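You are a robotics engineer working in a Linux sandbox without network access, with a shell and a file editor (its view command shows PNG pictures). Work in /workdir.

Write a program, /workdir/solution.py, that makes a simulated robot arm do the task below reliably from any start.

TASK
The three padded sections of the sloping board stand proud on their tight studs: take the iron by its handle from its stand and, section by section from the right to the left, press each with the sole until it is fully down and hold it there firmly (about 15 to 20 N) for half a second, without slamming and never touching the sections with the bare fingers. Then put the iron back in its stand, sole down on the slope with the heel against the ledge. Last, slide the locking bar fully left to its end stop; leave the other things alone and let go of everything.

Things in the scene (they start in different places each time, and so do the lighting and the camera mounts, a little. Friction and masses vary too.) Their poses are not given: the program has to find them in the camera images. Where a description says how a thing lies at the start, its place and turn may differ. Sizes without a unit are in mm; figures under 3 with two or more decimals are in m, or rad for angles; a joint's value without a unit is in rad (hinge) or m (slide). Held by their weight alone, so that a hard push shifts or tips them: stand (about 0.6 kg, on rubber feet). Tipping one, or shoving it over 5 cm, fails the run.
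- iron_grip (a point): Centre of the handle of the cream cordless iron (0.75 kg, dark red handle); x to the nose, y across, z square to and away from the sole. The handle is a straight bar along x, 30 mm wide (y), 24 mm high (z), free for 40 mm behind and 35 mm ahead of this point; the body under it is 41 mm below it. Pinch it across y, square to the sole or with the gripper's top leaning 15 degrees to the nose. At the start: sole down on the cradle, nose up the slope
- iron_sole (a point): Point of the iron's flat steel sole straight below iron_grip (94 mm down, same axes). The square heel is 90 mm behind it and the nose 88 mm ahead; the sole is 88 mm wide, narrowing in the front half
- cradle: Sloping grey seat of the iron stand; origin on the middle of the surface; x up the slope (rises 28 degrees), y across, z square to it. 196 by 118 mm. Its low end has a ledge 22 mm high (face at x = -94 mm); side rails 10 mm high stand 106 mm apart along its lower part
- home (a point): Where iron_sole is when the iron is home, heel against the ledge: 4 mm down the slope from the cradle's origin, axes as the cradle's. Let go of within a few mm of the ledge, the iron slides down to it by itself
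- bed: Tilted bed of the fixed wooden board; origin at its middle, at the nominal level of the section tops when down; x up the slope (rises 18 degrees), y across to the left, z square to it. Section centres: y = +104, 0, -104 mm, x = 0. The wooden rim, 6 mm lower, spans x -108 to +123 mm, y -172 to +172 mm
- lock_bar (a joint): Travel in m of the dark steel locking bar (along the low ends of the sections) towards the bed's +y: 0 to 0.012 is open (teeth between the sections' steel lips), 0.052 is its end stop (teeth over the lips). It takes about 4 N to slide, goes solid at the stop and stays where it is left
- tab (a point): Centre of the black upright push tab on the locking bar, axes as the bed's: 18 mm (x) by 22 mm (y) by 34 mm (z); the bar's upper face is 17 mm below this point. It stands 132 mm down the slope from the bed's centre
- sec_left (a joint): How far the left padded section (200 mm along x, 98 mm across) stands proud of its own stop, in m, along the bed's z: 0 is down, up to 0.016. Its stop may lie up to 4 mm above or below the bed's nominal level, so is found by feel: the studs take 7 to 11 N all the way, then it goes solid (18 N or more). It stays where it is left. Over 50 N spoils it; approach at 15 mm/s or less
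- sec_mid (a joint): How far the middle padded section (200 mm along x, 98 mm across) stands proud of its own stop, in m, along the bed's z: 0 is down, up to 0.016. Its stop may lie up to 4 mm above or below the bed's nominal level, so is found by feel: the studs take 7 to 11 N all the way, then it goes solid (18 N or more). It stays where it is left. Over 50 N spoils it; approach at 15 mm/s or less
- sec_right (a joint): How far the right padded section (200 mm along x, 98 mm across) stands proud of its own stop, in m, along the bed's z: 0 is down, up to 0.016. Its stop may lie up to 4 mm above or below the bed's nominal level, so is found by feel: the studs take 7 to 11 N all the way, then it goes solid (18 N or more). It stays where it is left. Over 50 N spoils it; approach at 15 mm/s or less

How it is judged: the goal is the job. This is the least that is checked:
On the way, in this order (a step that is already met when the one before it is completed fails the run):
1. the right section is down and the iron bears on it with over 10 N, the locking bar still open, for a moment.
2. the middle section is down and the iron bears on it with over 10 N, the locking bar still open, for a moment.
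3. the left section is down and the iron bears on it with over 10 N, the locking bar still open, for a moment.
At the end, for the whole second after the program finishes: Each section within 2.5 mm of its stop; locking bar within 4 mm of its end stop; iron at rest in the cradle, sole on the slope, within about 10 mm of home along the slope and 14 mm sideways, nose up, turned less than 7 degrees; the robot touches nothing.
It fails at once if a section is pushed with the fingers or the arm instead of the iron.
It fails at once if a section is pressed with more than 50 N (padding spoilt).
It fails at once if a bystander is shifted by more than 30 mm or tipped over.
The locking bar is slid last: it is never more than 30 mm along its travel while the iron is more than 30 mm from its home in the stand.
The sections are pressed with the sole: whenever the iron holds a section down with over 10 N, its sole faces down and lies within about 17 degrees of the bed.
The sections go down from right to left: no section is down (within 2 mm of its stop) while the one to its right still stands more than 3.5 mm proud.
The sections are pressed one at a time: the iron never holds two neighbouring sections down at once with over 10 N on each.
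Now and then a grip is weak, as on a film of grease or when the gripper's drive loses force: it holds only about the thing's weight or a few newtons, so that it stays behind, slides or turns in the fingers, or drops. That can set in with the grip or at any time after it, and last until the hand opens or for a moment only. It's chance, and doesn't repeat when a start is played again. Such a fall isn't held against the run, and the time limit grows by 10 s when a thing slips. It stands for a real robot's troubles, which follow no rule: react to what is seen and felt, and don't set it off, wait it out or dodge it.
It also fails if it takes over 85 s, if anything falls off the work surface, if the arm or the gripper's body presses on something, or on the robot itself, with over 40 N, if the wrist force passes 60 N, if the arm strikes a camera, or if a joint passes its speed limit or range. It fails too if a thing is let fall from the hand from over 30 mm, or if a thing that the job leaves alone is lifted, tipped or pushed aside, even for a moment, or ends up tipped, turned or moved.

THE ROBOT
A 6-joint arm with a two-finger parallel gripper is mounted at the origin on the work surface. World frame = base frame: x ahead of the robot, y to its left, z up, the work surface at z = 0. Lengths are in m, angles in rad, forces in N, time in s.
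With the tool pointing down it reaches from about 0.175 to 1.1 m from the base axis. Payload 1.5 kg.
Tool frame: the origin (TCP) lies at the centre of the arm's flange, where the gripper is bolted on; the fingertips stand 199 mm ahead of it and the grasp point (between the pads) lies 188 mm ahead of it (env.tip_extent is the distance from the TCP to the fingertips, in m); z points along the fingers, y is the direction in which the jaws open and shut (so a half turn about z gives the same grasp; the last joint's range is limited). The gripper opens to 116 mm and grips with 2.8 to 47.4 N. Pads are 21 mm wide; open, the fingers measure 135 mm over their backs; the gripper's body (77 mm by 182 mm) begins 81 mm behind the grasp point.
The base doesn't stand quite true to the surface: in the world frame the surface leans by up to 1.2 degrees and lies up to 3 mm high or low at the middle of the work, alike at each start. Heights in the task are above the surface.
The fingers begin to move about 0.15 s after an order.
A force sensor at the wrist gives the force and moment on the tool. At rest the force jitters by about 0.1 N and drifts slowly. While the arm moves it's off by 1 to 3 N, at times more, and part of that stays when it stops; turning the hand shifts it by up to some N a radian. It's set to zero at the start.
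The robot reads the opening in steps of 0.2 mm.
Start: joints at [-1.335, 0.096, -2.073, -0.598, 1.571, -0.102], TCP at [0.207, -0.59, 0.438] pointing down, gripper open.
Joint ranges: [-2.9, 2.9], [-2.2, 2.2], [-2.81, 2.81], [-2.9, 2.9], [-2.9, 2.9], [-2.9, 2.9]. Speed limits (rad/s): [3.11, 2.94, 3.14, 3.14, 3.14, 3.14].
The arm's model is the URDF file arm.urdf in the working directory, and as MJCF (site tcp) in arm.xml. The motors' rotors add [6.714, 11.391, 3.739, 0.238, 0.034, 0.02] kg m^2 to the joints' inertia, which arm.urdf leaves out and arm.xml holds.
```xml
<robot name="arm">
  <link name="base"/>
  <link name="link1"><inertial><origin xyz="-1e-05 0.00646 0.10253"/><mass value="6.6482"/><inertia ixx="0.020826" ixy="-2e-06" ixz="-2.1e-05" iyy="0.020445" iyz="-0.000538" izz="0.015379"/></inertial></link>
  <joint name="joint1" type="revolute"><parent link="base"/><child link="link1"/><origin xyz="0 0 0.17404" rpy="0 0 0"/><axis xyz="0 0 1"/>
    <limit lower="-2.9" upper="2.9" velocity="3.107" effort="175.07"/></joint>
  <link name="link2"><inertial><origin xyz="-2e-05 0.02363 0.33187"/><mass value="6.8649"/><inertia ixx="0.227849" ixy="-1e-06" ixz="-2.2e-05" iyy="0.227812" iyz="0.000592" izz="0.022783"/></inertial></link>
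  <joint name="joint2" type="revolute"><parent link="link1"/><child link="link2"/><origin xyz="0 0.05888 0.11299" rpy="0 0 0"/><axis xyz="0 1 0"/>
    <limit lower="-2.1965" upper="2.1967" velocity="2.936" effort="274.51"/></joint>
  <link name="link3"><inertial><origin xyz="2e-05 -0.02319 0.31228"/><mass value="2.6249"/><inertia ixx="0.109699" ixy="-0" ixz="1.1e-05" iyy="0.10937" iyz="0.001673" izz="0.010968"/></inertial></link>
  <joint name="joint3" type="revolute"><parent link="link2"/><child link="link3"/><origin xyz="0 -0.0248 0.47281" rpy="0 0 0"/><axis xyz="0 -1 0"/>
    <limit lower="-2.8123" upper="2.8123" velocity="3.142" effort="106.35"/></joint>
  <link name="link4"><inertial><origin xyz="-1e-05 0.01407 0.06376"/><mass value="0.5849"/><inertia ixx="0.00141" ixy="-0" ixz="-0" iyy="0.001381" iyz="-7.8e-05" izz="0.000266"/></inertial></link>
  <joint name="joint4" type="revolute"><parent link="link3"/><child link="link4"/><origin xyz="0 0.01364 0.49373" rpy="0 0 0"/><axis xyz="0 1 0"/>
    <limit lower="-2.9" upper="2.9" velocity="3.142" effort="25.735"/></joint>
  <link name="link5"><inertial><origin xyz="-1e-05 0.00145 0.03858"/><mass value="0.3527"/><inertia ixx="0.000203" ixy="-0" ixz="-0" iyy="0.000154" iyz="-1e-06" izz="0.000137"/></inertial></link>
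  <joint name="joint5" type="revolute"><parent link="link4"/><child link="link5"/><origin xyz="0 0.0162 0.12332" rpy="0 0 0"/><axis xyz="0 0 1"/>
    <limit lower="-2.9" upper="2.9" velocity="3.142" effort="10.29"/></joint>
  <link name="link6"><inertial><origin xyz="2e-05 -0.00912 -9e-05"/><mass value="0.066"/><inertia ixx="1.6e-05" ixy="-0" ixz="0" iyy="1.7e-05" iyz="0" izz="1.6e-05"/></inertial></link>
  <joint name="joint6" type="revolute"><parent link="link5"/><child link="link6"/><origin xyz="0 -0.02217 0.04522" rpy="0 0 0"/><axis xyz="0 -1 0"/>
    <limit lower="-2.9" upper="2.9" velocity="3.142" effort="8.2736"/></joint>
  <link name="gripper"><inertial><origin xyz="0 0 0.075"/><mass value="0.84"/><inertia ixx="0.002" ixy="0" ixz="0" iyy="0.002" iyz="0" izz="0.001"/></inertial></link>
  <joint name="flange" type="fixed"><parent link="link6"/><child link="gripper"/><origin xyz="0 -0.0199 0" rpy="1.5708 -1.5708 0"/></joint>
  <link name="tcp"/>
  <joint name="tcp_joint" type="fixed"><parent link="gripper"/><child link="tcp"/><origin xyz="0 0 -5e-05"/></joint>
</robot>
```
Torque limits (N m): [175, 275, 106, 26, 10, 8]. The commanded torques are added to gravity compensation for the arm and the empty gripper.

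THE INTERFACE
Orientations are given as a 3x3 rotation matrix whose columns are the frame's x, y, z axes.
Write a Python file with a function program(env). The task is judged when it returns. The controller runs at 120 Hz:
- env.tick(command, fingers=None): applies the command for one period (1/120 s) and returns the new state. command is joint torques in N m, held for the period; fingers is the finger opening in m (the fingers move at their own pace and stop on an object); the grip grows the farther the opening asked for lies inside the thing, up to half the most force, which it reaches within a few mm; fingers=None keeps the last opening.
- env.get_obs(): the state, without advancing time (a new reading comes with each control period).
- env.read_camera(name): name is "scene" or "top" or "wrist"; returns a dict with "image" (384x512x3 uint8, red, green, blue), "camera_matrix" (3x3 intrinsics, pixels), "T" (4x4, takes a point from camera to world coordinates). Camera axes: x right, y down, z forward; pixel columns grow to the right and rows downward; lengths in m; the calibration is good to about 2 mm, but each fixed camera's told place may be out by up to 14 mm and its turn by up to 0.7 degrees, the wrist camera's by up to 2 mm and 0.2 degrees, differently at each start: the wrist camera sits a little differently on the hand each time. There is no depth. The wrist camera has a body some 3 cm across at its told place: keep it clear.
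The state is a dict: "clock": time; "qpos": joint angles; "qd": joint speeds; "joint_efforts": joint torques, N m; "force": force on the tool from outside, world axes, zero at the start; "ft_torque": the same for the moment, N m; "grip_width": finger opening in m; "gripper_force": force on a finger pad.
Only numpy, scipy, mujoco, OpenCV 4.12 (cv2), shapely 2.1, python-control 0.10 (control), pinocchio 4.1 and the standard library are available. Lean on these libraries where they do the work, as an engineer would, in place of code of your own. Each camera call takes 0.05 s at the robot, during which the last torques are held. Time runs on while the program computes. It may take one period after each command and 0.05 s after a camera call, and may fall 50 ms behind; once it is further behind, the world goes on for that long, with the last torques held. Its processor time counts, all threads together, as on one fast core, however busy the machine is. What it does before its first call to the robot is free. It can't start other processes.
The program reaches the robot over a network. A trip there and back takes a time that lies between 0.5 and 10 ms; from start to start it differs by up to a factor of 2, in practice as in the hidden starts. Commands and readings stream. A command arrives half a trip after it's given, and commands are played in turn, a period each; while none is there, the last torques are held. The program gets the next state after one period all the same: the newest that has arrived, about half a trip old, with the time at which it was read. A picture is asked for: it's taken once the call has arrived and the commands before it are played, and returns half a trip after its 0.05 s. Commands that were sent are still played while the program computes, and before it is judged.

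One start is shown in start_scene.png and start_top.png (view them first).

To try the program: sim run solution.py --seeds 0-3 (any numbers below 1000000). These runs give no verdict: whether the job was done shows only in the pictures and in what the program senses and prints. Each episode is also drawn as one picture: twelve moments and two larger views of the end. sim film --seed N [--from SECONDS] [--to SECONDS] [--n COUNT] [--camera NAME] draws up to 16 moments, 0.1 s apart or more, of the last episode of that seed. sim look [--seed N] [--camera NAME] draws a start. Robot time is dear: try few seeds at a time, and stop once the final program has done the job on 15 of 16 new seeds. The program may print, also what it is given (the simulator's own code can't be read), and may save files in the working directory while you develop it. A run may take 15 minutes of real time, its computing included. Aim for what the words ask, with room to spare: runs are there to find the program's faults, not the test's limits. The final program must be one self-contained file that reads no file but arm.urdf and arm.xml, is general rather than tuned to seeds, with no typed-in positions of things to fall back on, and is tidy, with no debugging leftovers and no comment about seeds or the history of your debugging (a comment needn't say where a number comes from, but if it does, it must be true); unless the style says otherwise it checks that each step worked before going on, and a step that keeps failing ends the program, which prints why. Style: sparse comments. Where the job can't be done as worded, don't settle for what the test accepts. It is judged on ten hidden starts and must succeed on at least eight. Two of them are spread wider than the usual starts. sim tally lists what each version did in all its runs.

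View /workdir/start_scene.png

View /workdir/start_top.png

```bash
cd /workdir; ls -la; cat arm.xml; sim --help; nproc
```

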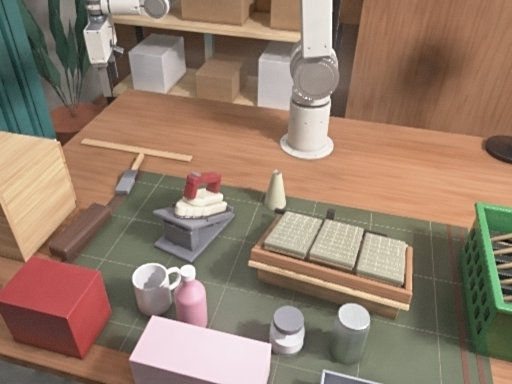

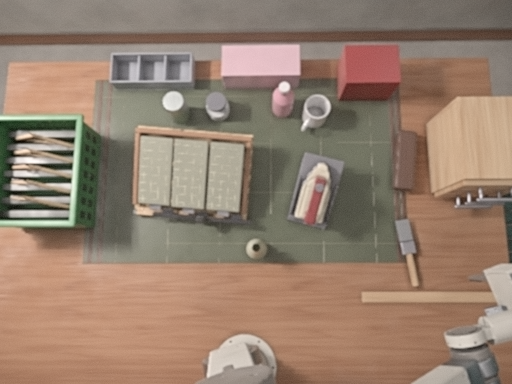

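```text
total 548
drwxr-xr-x  3 agent agent   4096 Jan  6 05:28 .
drwxr-xr-x 23 root  root    4096 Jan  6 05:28 ..
-rw-r--r--  1 agent agent   3053 Jan  1  1970 arm.urdf
-rw-r--r--  1 agent agent   2089 Jan  1  1970 arm.xml
drwxr-xr-x  2 agent agent   4096 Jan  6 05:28 pics
-rw-r--r--  1 agent agent 277093 Jan  1  1970 start_scene.png
-rw-r--r--  1 agent agent 260987 Jan  1  1970 start_top.png
<mujoco model="arm">
  <compiler angle="radian" eulerseq="XYZ"/>
  <worldbody>
    <body name="link1" pos="0 0 0.17404" euler="0 0 0">
      <joint name="joint1" axis="0 0 1" range="-2.9 2.9" armature="6.71"/>
      <inertial pos="-1e-05 0.00646 0.10253" mass="6.6482" fullinertia="0.020826 0.020445 0.015379 -2e-06 -2.1e-05 -0.000538"/>
      <body name="link2" pos="0 0.05888 0.11299" euler="0 0 0">
        <joint name="joint2" axis="0 1 0" range="-2.1965 2.1967" armature="11.4"/>
        <inertial pos="-2e-05 0.02363 0.33187" mass="6.8649" fullinertia="0.227849 0.227812 0.022783 -1e-06 -2.2e-05 0.000592"/>
        <body name="link3" pos="0 -0.0248 0.47281" euler="0 0 0">
          <joint name="joint3" axis="0 -1 0" range="-2.8123 2.8123" armature="3.74"/>
          <inertial pos="2e-05 -0.02319 0.31228" mass="2.6249" fullinertia="0.109699 0.10937 0.010968 -0 1.1e-05 0.001673"/>
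          <body name="link4" pos="0 0.01364 0.49373" euler="0 0 0">
            <joint name="joint4" axis="0 1 0" range="-2.9 2.9" armature="0.238"/>
            <inertial pos="-1e-05 0.01407 0.06376" mass="0.5849" fullinertia="0.00141 0.001381 0.000266 -0 -0 -7.8e-05"/>
            <body name="link5" pos="0 0.0162 0.12332" euler="0 0 0">
              <joint name="joint5" axis="0 0 1" range="-2.9 2.9" armature="0.034"/>
              <inertial pos="-1e-05 0.00145 0.03858" mass="0.3527" fullinertia="0.000203 0.000154 0.000137 -0 -0 -1e-06"/>
              <body name="link6" pos="0 -0.02217 0.04522" euler="0 0 0">
                <joint name="joint6" axis="0 -1 0" range="-2.9 2.9" armature="0.0198"/>
                <inertial pos="2e-05 -0.00912 -9e-05" mass="0.066" fullinertia="1.6e-05 1.7e-05 1.6e-05 -0 0 0"/>
                <body name="gripper" pos="0 -0.0199 0" euler="1.5708 -1.5708 0">
                  <inertial pos="0 0 0.075" mass="0.84" diaginertia="0.002 0.002 0.001"/>
                  <site name="tcp" pos="0 0 -5e-05"/>
                </body>
              </body>
            </body>
          </body>
        </body>
      </body>
    </body>
  </worldbody>
</mujoco>usage: sim [-h] {run,look,film,tally} ...

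positional arguments:
  {run,look,film,tally}

options:
  -h, --help            show this help message and exit
4
```

```bash
cd /workdir; for c in run look film tally; do sim $c --help; done; for s in 1 2 3 4 5 6; do sim look --seed $s; done; ls pics; python -c "import sys; print(sys.version)"; pip list 2>/dev/null
```

```text
usage: sim run [-h] [--seeds SEEDS] [--film] program

positional arguments:
  program

options:
  -h, --help     show this help message and exit
  --seeds SEEDS
  --film
usage: sim look [-h] [--seed SEED] [--camera CAMERA]

options:
  -h, --help       show this help message and exit
  --seed SEED
  --camera CAMERA
usage: sim film [-h] [--seed SEED] [--from START] [--to STOP] [--n N]
                [--camera CAMERA]

options:
  -h, --help       show this help message and exit
  --seed SEED
  --from START
  --to STOP
  --n N
  --camera CAMERA
usage: sim tally [-h] [program]

positional arguments:
  program

options:
  -h, --help  show this help message and exit
picture: /workdir/pics/look_1.png
picture: /workdir/pics/look_2.png
picture: /workdir/pics/look_3.png
picture: /workdir/pics/look_4.png
picture: /workdir/pics/look_5.png
picture: /workdir/pics/look_6.png
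look_1.png
look_2.png
look_3.png
look_4.png
look_5.png
look_6.png
3.13.15 (main, Aug  5 2026, 12:25:43) [GCC 15.3.0]
```

View /workdir/pics/look_1.png

View /workdir/pics/look_2.png

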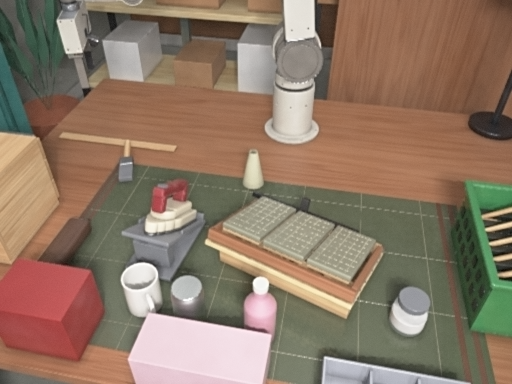

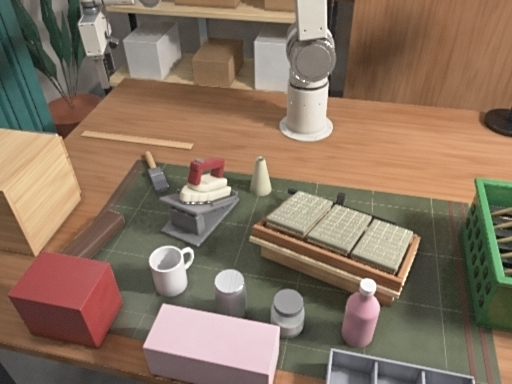

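```bash
cd /workdir; mkdir -p dev; for s in $(seq 0 11); do sim look --seed $s --camera top >/dev/null; done; ls pics; sim look --seed 0 --camera wrist
```

```text
look_1.png
look_10.png
look_11.png
look_12.png
look_13.png
look_14.png
look_15.png
look_16.png
look_17.png
look_18.png
look_2.png
look_3.png
look_4.png
look_5.png
look_6.png
look_7.png
look_8.png
look_9.png
picture: /workdir/pics/look_19.png
```

```bash
cd /workdir; python -c "
import cv2,numpy as np
I=[cv2.imread(f'pics/look_{i}.png') for i in range(7,19)]
print(I[0].shape)
cv2.imwrite('dev/m.png',np.vstack([np.hstack(I[i*3:i*3+3]) for i in range(4)]))"
```

View /workdir/dev/m.png

View /workdir/pics/look_19.png

```text
(384, 512, 3)
```

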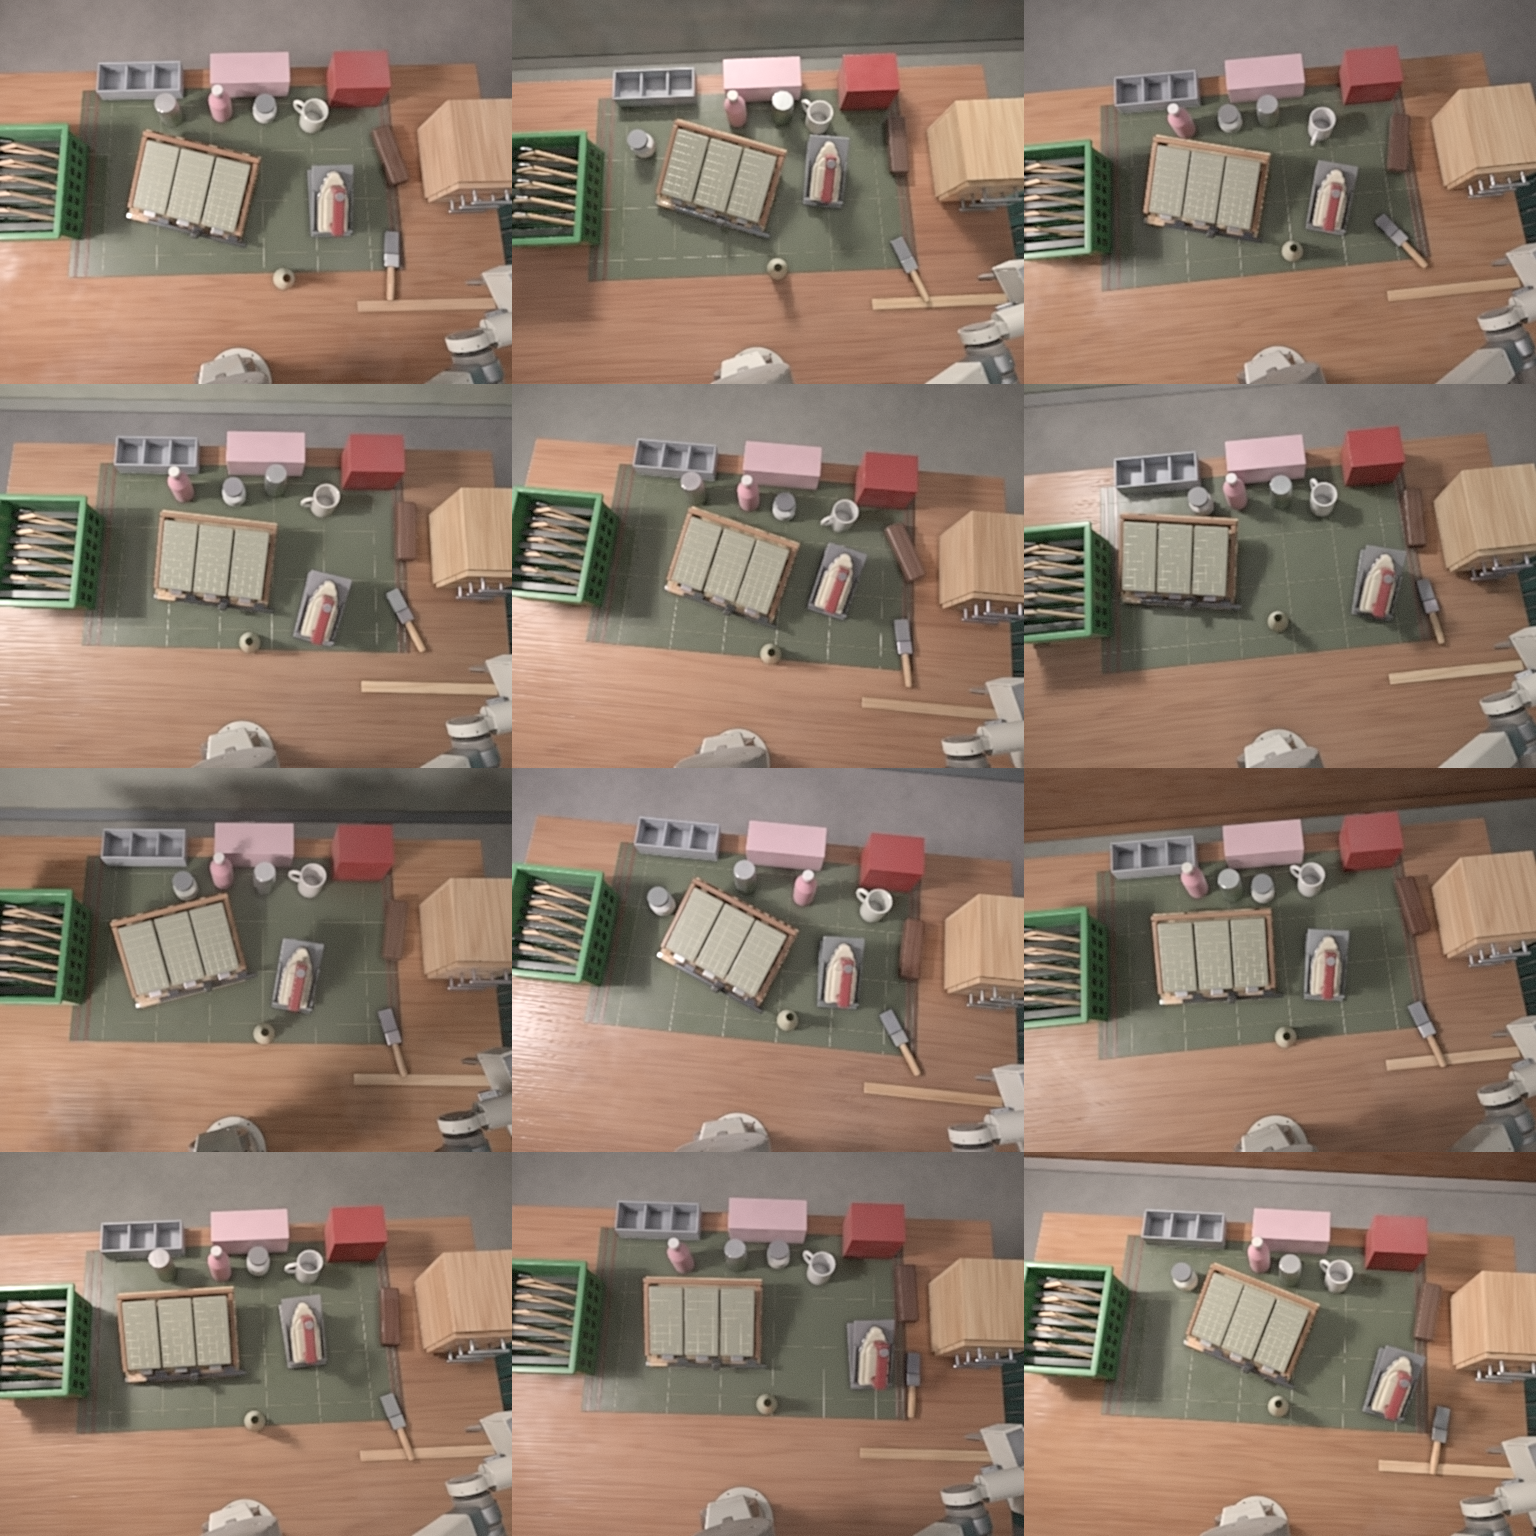

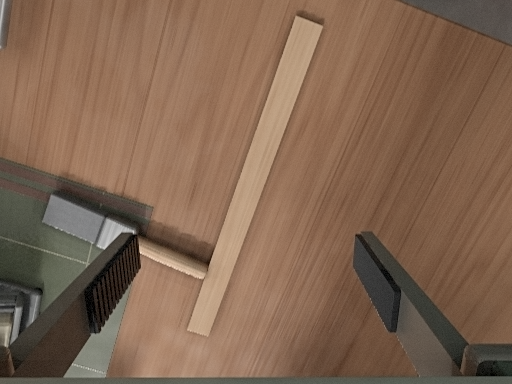

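```bash
cd /workdir; cat > dev/p0.py <<'E'
import numpy as np, pickle, mujoco, time
def program(env):
    np.set_printoptions(precision=4,suppress=True)
    o=env.get_obs(); print(o); print([a for a in dir(env) if not a.startswith('_')], env.tip_extent)
    d={'obs':o}
    for n in ('top','scene','wrist'):
        c=env.read_camera(n); d[n]=c; print(n,c.keys(),c['camera_matrix'],c['T'],env.get_obs()['clock'])
    for i in range(10):
        o=env.tick(np.zeros(6)); print(o['clock'],o['qpos'],o['qd'],o['joint_efforts'],o['force'])
    pickle.dump(d,open('dev/p0.pkl','wb'))
E
sim run dev/p0.py --seeds 0
python -c "
import mujoco,numpy as np
np.set_printoptions(precision=4,suppress=True)
m=mujoco.MjModel.from_xml_path('arm.xml');d=mujoco.MjData(m)
d.qpos[:]=[-1.335, 0.096, -2.073, -0.598, 1.571, -0.102];mujoco.mj_forward(m,d)
print(d.site_xpos,d.site_xmat.reshape(3,3))
M=np.zeros((6,6));mujoco.mj_fullM(m,M,d.qM);print(M)"
```

```text
seed 0: ran (1.54 s)
  peaks (forces smoothed over 0.04 s; joint_speed as a share of its limit): {'wrist_N': 0.04, 'joint_speed': 0.0}
  printed:
    {'clock': 0.0, 'qpos': array([-1.3355,  0.096 , -2.0738, -0.5975,  1.5708, -0.1025]), 'qd': array([ 0.0004, -0.0002, -0.0007, -0.0003, -0.0006, -0.    ]), 'joint_efforts': array([  0.3344, -20.9395,  16.2203,  -2.3592,   0.008 ,   0.0017]), 'force': array([0., 0., 0.]), 'ft_torque': array([-0.    , -0.0006,  0.0004]), 'gripper_force': 0.0, 'grip_width': 0.11610000000000001}
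    ['PlanningError', 'get_obs', 'read_camera', 'tick', 'tip_extent'] 0.1993
    top dict_keys(['image', 'camera_matrix', 'T']) [[413.4299   0.     257.8707]
     [  0.     413.4299 192.3648]
     [  0.       0.       1.    ]] [[-0.0307 -0.9787  0.203   0.2934]
     [-0.9994  0.0275 -0.0185 -0.0434]
     [ 0.0125 -0.2035 -0.979   1.2552]
     [ 0.      0.      0.      1.    ]] 0.05
    scene dict_keys(['image', 'camera_matrix', 'T']) [[452.2891   0.     250.3375]
     [  0.     452.2891 192.0934]
     [  0.       0.       1.    ]] [[-0.2288  0.632  -0.7404  1.3359]
     [ 0.9735  0.1484 -0.1741  0.1493]
     [-0.0002 -0.7606 -0.6492  0.8639]
     [ 0.      0.      0.      1.    ]] 0.1083
    wrist dict_keys(['image', 'camera_matrix', 'T']) [[359.2151   0.     256.5584]
     [  0.     359.2151 190.9472]
     [  0.       0.       1.    ]] [[-0.9436 -0.318  -0.092   0.2281]
     [-0.331   0.9058  0.2645 -0.6697]
     [-0.0008  0.2801 -0.96    0.4169]
     [ 0.      0.      0.      1.    ]] 0.1583
    0.1667 [-1.3355  0.096  -2.0738 -0.5975  1.5708 -0.1025] [-0.     -0.0001  0.0006  0.0005  0.0003  0.0003] [  0.3341 -21.0132  16.3305  -2.4122   0.0106  -0.0017] [0.0625 0.045  0.0746]
    0.175 [-1.3355  0.096  -2.0738 -0.5975  1.5708 -0.1025] [-0.0008  0.0001  0.0001  0.0001  0.0001 -0.0001] [  0.3292 -21.0132  16.3283  -2.4135   0.0022  -0.0002] [-0.0043  0.1057  0.0661]
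    0.1833 [-1.3355  0.096  -2.0738 -0.5975  1.5708 -0.1025] [ 0.0004  0.0001 -0.0001 -0.0007 -0.0004 -0.    ] [  0.331  -21.0134  16.3297  -2.4155   0.0027  -0.0064] [0.0305 0.1186 0.0502]
    0.1917 [-1.3355  0.096  -2.0738 -0.5975  1.5708 -0.1025] [-0.0004  0.0002  0.     -0.0005  0.0004 -0.0002] [  0.3298 -21.0177  16.3305  -2.4128   0.0076  -0.0015] [0.0361 0.019  0.0332]
    0.2 [-1.3355  0.096  -2.0738 -0.5975  1.5708 -0.1025] [-0.0005  0.0004  0.0005  0.0001  0.0004  0.0005] [  0.3358 -21.0141  16.3328  -2.4163   0.0089  -0.0091] [-0.166  -0.0192 -0.1241]
    0.2083 [-1.3355  0.096  -2.0738 -0.5975  1.5708 -0.1025] [ 0.0003  0.0001  0.0002  0.0003 -0.0003  0.    ] [  0.3279 -21.0186  16.3301  -2.4198   0.0011   0.0015] [-0.0372  0.0291  0.0794]
    0.2167 [-1.3355  0.096  -2.0738 -0.5975  1.5708 -0.1025] [-0.0006 -0.0002  0.0003 -0.0003 -0.0004 -0.0004] [  0.3355 -21.02    16.3327  -2.4063   0.0095   0.0013] [-0.0487  0.0667  0.0357]
    0.225 [-1.3355  0.096  -2.0738 -0.5975  1.5708 -0.1025] [-0.0001  0.0003 -0.0002 -0.0007 -0.0002  0.0003] [  0.3363 -21.0165  16.3405  -2.4083   0.0028   0.0001] [ 0.1105  0.0292 -0.0515]
    0.2333 [-1.3355  0.096  -2.0738 -0.5975  1.5708 -0.1025] [-0.0002  0.0002 -0.      0.      0.0002  0.0001] [  0.3301 -21.0191  16.3314  -2.4138   0.0109  -0.0023] [-0.0496 -0.022  -0.0268]
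    0.2417 [-1.3355  0.096  -2.0738 -0.5975  1.5708 -0.1025] [-0.0001 -0.0003  0.0004  0.0005  0.0002  0.0007] [  0.3382 -21.019   16.3322  -2.4183   0.0126   0.0019] [-0.0269  0.0165  0.0447]
seed 0 drawn, picture: /workdir/pics/film_1_0.png
1 run
[[ 0.2074 -0.5897  0.4376]] [[ 0.3314 -0.9435  0.0002]
 [-0.9435 -0.3314  0.0002]
 [-0.0002 -0.0002 -1.    ]]
Traceback (most recent call last):
  File "<string>", line 7, in <module>
    M=np.zeros((6,6));mujoco.mj_fullM(m,M,d.qM);print(M)
                      ~~~~~~~~~~~~~~~^^^^^^^^^^
TypeError: mj_fullM(): incompatible function arguments. The following argument types are supported:
    1. (m: mujoco._structs.MjModel, d: mujoco._structs.MjData, dst: typing.Annotated[numpy.typing.NDArray[numpy.float64], "[m, n]", "flags.writeable", "flags.c_contiguous"]) -> None

Invoked with: <mujoco._structs.MjModel object at 0x7fec1d4152b0>, array([[0., 0., 0., 0., 0., 0.],
       [0., 0., 0., 0., 0., 0.],
       [0., 0., 0., 0., 0., 0.],
       [0., 0., 0., 0., 0., 0.],
       [0., 0., 0., 0., 0., 0.],
       [0., 0., 0., 0., 0., 0.]]), array([ 7.7744, 13.6481, -0.212 ,  4.8645, -0.6949, -0.0429,  0.2905,
       -0.1811,  0.1453,  0.0064,  0.0477, -0.    ,  0.    , -0.    ,
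        0.0621,  0.0208,  0.    ,  0.    ,  0.    ,  0.    , -0.001 ])
```

```bash
cd /workdir; python -c "
import cv2,numpy as np,pickle
d=pickle.load(open('dev/p0.pkl','rb'))
a=d['top']['image'][100:300,110:400,::-1]; b=d['scene']['image'][140:340,130:420,::-1]
cv2.imwrite('dev/m.png',cv2.resize(np.vstack([a,b]),None,fx=4,fy=4,interpolation=cv2.INTER_CUBIC))
K,T=d['top']['camera_matrix'],d['top']['T']
for u,v,z in [(195,185,.09),(337,208,.18),(283,279,0.05),(310,115,.1)]:
  r=T[:3,:3]@np.linalg.solve(K,[u,v,1]);print(T[:3,3]+r*(z-T[2,3])/r[2])
"
```

View /workdir/dev/m.png

```text
[0.56180284 0.11512941 0.09      ]
[ 0.46830384 -0.27146124  0.18      ]
[ 0.28874401 -0.13018133  0.05      ]
[ 0.76351644 -0.22750381  0.1       ]
```

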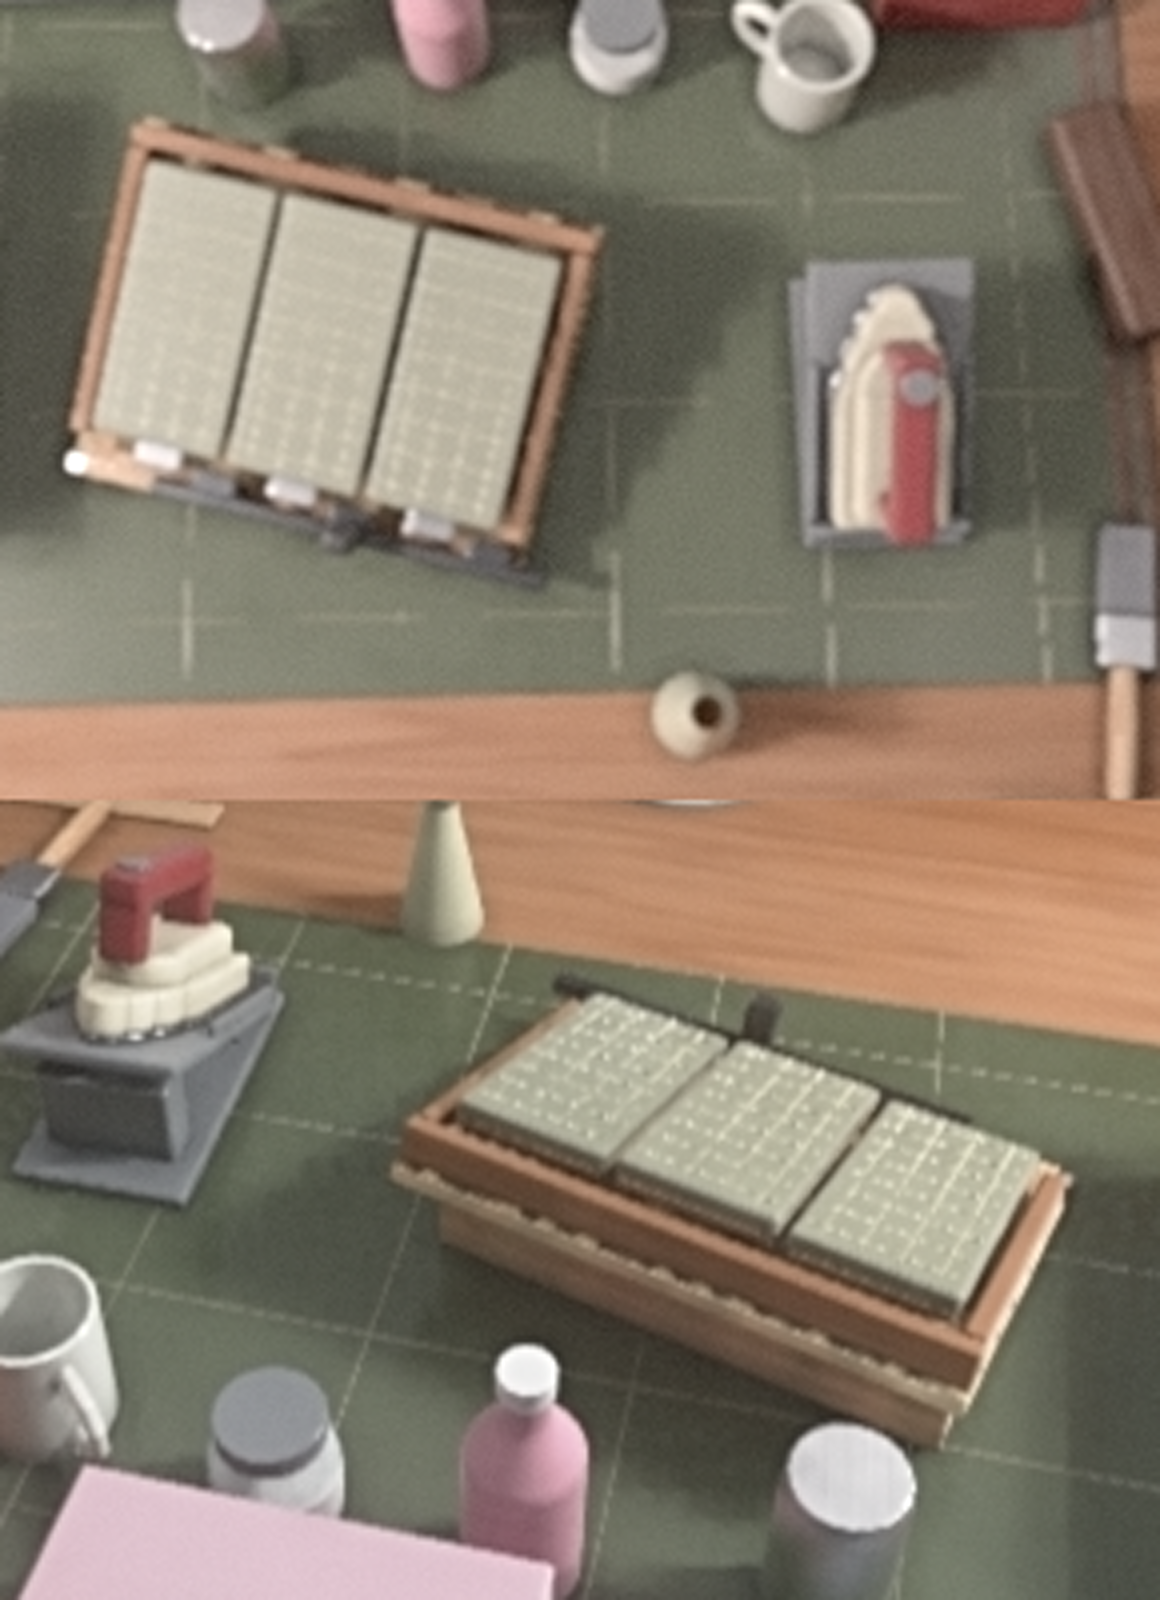

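```bash
cd /workdir; cat > dev/arm0.py <<'E'
import numpy as np, mujoco, pickle
from scipy.spatial.transform import Rotation as Rot
DT=1/120
def rz(a): return Rot.from_rotvec([0,0,a]).as_matrix()
def ry(a): return Rot.from_rotvec([0,a,0]).as_matrix()
def rx(a): return Rot.from_rotvec([a,0,0]).as_matrix()
def pose(R,p):
    T=np.eye(4);T[:3,:3]=R;T[:3,3]=p;return T
DOWN=np.diag([1.,-1,-1])
class Arm:
    def __init__(s,env):
        s.env=env; s.m=mujoco.MjModel.from_xml_path('arm.xml'); s.m.opt.gravity[:]=0; s.d=mujoco.MjData(s.m)
        s.o=env.get_obs(); s.q=s.o['qpos'].copy(); s.I=np.zeros(6); s.log=[]; s.hist=[]
        s.M=np.zeros((6,6)); s.v=np.zeros(6)
    def fk(s,q):
        s.d.qpos[:]=q; mujoco.mj_kinematics(s.m,s.d); return pose(s.d.site_xmat[0].reshape(3,3),s.d.site_xpos[0])
    def jac(s):
        mujoco.mj_comPos(s.m,s.d); J=np.zeros((6,6)); mujoco.mj_jacSite(s.m,s.d,J[:3],J[3:],0); return J
    def ik(s,T,q):
        q=q.copy()
        for i in range(60):
            C=s.fk(q); e=np.r_[T[:3,3]-C[:3,3],Rot.from_matrix(T[:3,:3]@C[:3,:3].T).as_rotvec()]
            if abs(e).max()<1e-6: break
            dq=np.linalg.solve(s.jac(),e); q+=dq*min(1,.3/abs(dq).max())
        return q
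    def step(s,q,v,a,fingers=None):
        s.d.qpos[:]=q; s.d.qvel[:]=v; mujoco.mj_forward(s.m,s.d); mujoco.mj_fullM(s.m,s.d,s.M)
        s.hist=(s.hist+[(s.q,s.v)])[-3:]
        qr,vr=s.hist[max(-2,-len(s.hist))]
        e=qr-s.o['qpos']; ev=vr-s.o['qd']
        s.I+=e*DT
        tau=s.M@(a+400*e+30*ev+1200*s.I)+s.d.qfrc_bias
        s.log.append(np.r_[s.o['clock'],qr,vr,s.o['qpos'],s.o['qd'],tau,s.o['force'],s.o['ft_torque'],a])
        s.q=q; s.v=v; s.o=s.env.tick(tau,fingers)
    def hold(s,t,fingers=None):
        for i in range(int(t/DT)): s.step(s.q,np.zeros(6),np.zeros(6),fingers)
    def movej(s,q1,t):
        q0=s.q; n=int(t/DT); D=q1-q0
        for i in range(1,n+1):
            u=i/n; s.step(q0+D*u**3*(10-15*u+6*u*u),D*30*u*u*(1-u)**2/t,D*60*u*(1-u)*(1-2*u)/t/t)
E
cat dev/arm0.py > dev/p1.py; cat >> dev/p1.py <<'E'
def program(env):
    np.set_printoptions(precision=4,suppress=True,linewidth=150)
    A=Arm(env); c=env.read_camera('wrist'); A.o=env.get_obs()
    X=np.linalg.inv(A.fk(A.o['qpos']))@c['T']; print(X)
    shots=[]
    def look(p,R,dist,t=1.3):
        C=pose(R@np.array([[0,-1,0],[-1,0,0],[0,0,-1.]]),p+R[:,2]*dist)
        q=A.ik(C@np.linalg.inv(X),A.q); print(q,A.fk(q)[:3,3]); A.movej(q,t); A.hold(.4)
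        c=env.read_camera('wrist'); A.o=env.get_obs(); c['q']=A.o['qpos']; shots.append(c); print(A.q-A.o['qpos'],A.o['force'],A.o['ft_torque'])
    ir=np.array([.49,-.275,.13]); b=np.array([.56,.115,.09])
    look(ir,ry(-.3),.36,1.6)
    look(ir,ry(-.3)@rx(.6),.33)
    look(ir,ry(-.3)@rx(-.6),.33)
    look(ir,ry(.3),.35)
    look(ir,rz(1.57)@ry(-.9),.33,2)
    look(ir,ry(-.8),.33,2)
    look(b,rz(-.25)@ry(-.3),.42,2)
    look(b,rz(-.25)@ry(.3),.42)
    look(b,rz(-.25)@ry(-.2)@rx(.5),.4)
    look(b+[-.12,.03,-.02],rz(-.25)@ry(-.3),.3)
    look(b+[-.12,.03,-.02],rz(-.25)@ry(-.7),.3)
    pickle.dump((shots,np.array(A.log)),open('dev/p1.pkl','wb'))
E
sim run dev/p1.py --seeds 0
```

```text
seed 0: stopped at 10.19 s: the arm or the gripper's body pressed on something with over 40 N (gripper body/arm wrist3 on drawers_c1) (10.19 s)
  peaks (forces smoothed over 0.04 s; joint_speed as a share of its limit): {'wrist_N': 47.85, 'joint_speed': 0.87}
  printed:
    [[-0.0004 -0.9604 -0.2786  0.0826]
     [ 1.     -0.0002 -0.0007  0.0067]
     [ 0.0006 -0.2786  0.9604  0.02  ]
     [ 0.      0.      0.      1.    ]]
    [-0.9285 -0.3302 -2.5954 -1.0706  2.0264 -0.8406] [ 0.3036 -0.2683  0.4452]
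    [-0.0006  0.0007  0.0012  0.0017 -0.0042  0.0153] [-2.01   -0.9183 -1.2271] [-0.0225  0.4731 -0.0099]
    [-1.1111  0.0367 -2.1979 -0.2918  2.3308 -1.2671] [ 0.3282 -0.4536  0.3657]
    [ 0.0004 -0.0008 -0.0013 -0.0033 -0.0052  0.0119] [-2.4428 -0.7338 -0.2966] [-0.3964  0.3993  0.047 ]
    [-0.4032  0.1909 -2.7465 -2.1509  1.263  -0.5259] [ 0.3305 -0.0853  0.3585]
    [-0.0019 -0.0004  0.0019  0.0093  0.0181 -0.0204] [-2.0109 -1.682  -1.4561] [ 0.3936  0.4328 -0.068 ]
    [-0.5935 -0.0672 -2.1193 -0.4669  1.5604 -0.5939] [ 0.5112 -0.2683  0.4858]
    [ 0.0005  0.0006 -0.002  -0.0075 -0.0042  0.0003] [-2.6033 -0.6503 -0.1763] [-0.0235  0.0726  0.0229]
    [-0.9919  0.6271 -1.4428  0.6165  2.103  -2.8988] [ 0.4831 -0.5833  0.2662]
    [ 0.0005 -0.0007 -0.0011 -0.0026 -0.0045  0.0012] [-1.494  -2.6018 -1.6118] [-0.7236  0.0069  0.0866]
    [-1.2399  0.4077 -2.7857 -2.1722  2.5588 -0.9385] [ 0.1969 -0.2683  0.2963]
seed 0 drawn, picture: /workdir/pics/film_2_0.png
1 run
```

```bash
cd /workdir; sed -i '/rz(1.57)@ry(-.9)/d; s/look(ir,ry(-.8),.33,2)/look(ir,rz(-.3)@ry(-.6),.33,2)/; s/^    pickle.dump.*/    save()/' dev/p1.py
python - <<'E'
s=open('dev/p1.py').read()
s=s.replace("    shots=[]\n","    shots=[]\n    def save(): pickle.dump((shots,np.array(A.log)),open('dev/p1.pkl','wb'))\n").replace("    look(b+[-.12,.03,-.02],rz(-.25)@ry(-.7),.3)","    save()\n    look(b+[-.12,.03,-.02],rz(-.25)@ry(-.3)@rx(-.5),.3)")
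open('dev/p1.py','w').write(s)
E
sim run dev/p1.py --seeds 0; python -c "
import cv2,numpy as np,pickle
S,L=pickle.load(open('dev/p1.pkl','rb'))
I=[cv2.resize(s['image'][...,::-1],None,fx=1.5,fy=1.5,interpolation=cv2.INTER_CUBIC) for s in S];I+=[I[0]*0]*2
cv2.imwrite('dev/m.png',np.vstack([np.hstack(I[i*2:i*2+2]) for i in range(3)]))
cv2.imwrite('dev/m2.png',np.vstack([np.hstack(I[i*2:i*2+2]) for i in range(3,5)]))"
```

View /workdir/dev/m.png

View /workdir/dev/m2.png

```text
seed 0: ran (20.59 s)
  peaks (forces smoothed over 0.04 s; joint_speed as a share of its limit): {'wrist_N': 1.26, 'joint_speed': 0.87}
  printed:
    [[-0.0004 -0.9604 -0.2786  0.0826]
     [ 1.     -0.0002 -0.0007  0.0067]
     [ 0.0006 -0.2786  0.9604  0.02  ]
     [ 0.      0.      0.      1.    ]]
    [-0.9285 -0.3302 -2.5954 -1.0706  2.0264 -0.8406] [ 0.3036 -0.2683  0.4452]
    [-0.0006  0.0007  0.0012  0.0017 -0.0042  0.0153] [-2.01   -0.9183 -1.2271] [-0.0225  0.4731 -0.0099]
    [-1.1111  0.0367 -2.1979 -0.2918  2.3308 -1.2671] [ 0.3282 -0.4536  0.3657]
    [ 0.0004 -0.0008 -0.0013 -0.0033 -0.0052  0.0119] [-2.4428 -0.7338 -0.2966] [-0.3964  0.3993  0.047 ]
    [-0.4032  0.1909 -2.7465 -2.1509  1.263  -0.5259] [ 0.3305 -0.0853  0.3585]
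    [-0.0019 -0.0004  0.0019  0.0093  0.0181 -0.0204] [-2.0109 -1.682  -1.4561] [ 0.3936  0.4328 -0.068 ]
    [-0.5935 -0.0672 -2.1193 -0.4669  1.5604 -0.5939] [ 0.5112 -0.2683  0.4858]
    [ 0.0005  0.0006 -0.002  -0.0075 -0.0042  0.0003] [-2.6033 -0.6503 -0.1763] [-0.0235  0.0726  0.0229]
    [-0.9264  0.2076 -2.8112 -2.2259  2.04   -0.4312] [ 0.2491 -0.1935  0.3513]
    [ 0.0004 -0.0003  0.0011  0.0039 -0.0041 -0.002 ] [-1.0441 -0.7835 -1.3932] [ 0.1634  0.5903 -0.0241]
    [ 0.313  -0.3038 -2.5865 -1.2197  1.2723  0.4848] [0.3639 0.172  0.4625]
    [-0.0014  0.0005 -0.0003 -0.0019  0.0066 -0.0128] [-1.3493 -0.8106 -1.2613] [ 0.1035  0.4484 -0.0166]
    [ 0.0776 -0.0194 -2.0122 -0.405   1.5759  0.3271] [0.6022 0.1111 0.5127]
    [ 0.0006 -0.0006 -0.0019 -0.0039 -0.0039  0.0025] [-2.3578 -0.3353  0.0309] [-0.0067  0.068   0.0157]
    [-0.3008 -0.2872 -2.7088 -1.3462  2.0734  0.1002] [ 0.3663 -0.0255  0.417 ]
    [ 0.0011  0.0006  0.0024  0.0045 -0.0091  0.0065] [-1.6304 -0.5031 -0.3726] [-0.2659  0.4302  0.0169]
    [ 0.4624  0.0436 -2.7972 -1.7319  1.2026  0.6246] [0.2783 0.1932 0.3279]
    [-0.0021 -0.0008  0.0003  0.0023  0.0144 -0.0137] [-1.5354 -0.6931 -0.6957] [ 0.101   0.4491 -0.0192]
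    [ 0.7132  0.0714 -2.5112 -0.8955  0.8147  1.0139] [0.3245 0.3271 0.2901]
    [-0.0007 -0.     -0.0008 -0.0034  0.0063 -0.0109] [-1.8187 -1.261  -1.7774] [ 0.428  0.354 -0.045]
seed 0 drawn, picture: /workdir/pics/film_3_0.png
1 run
```

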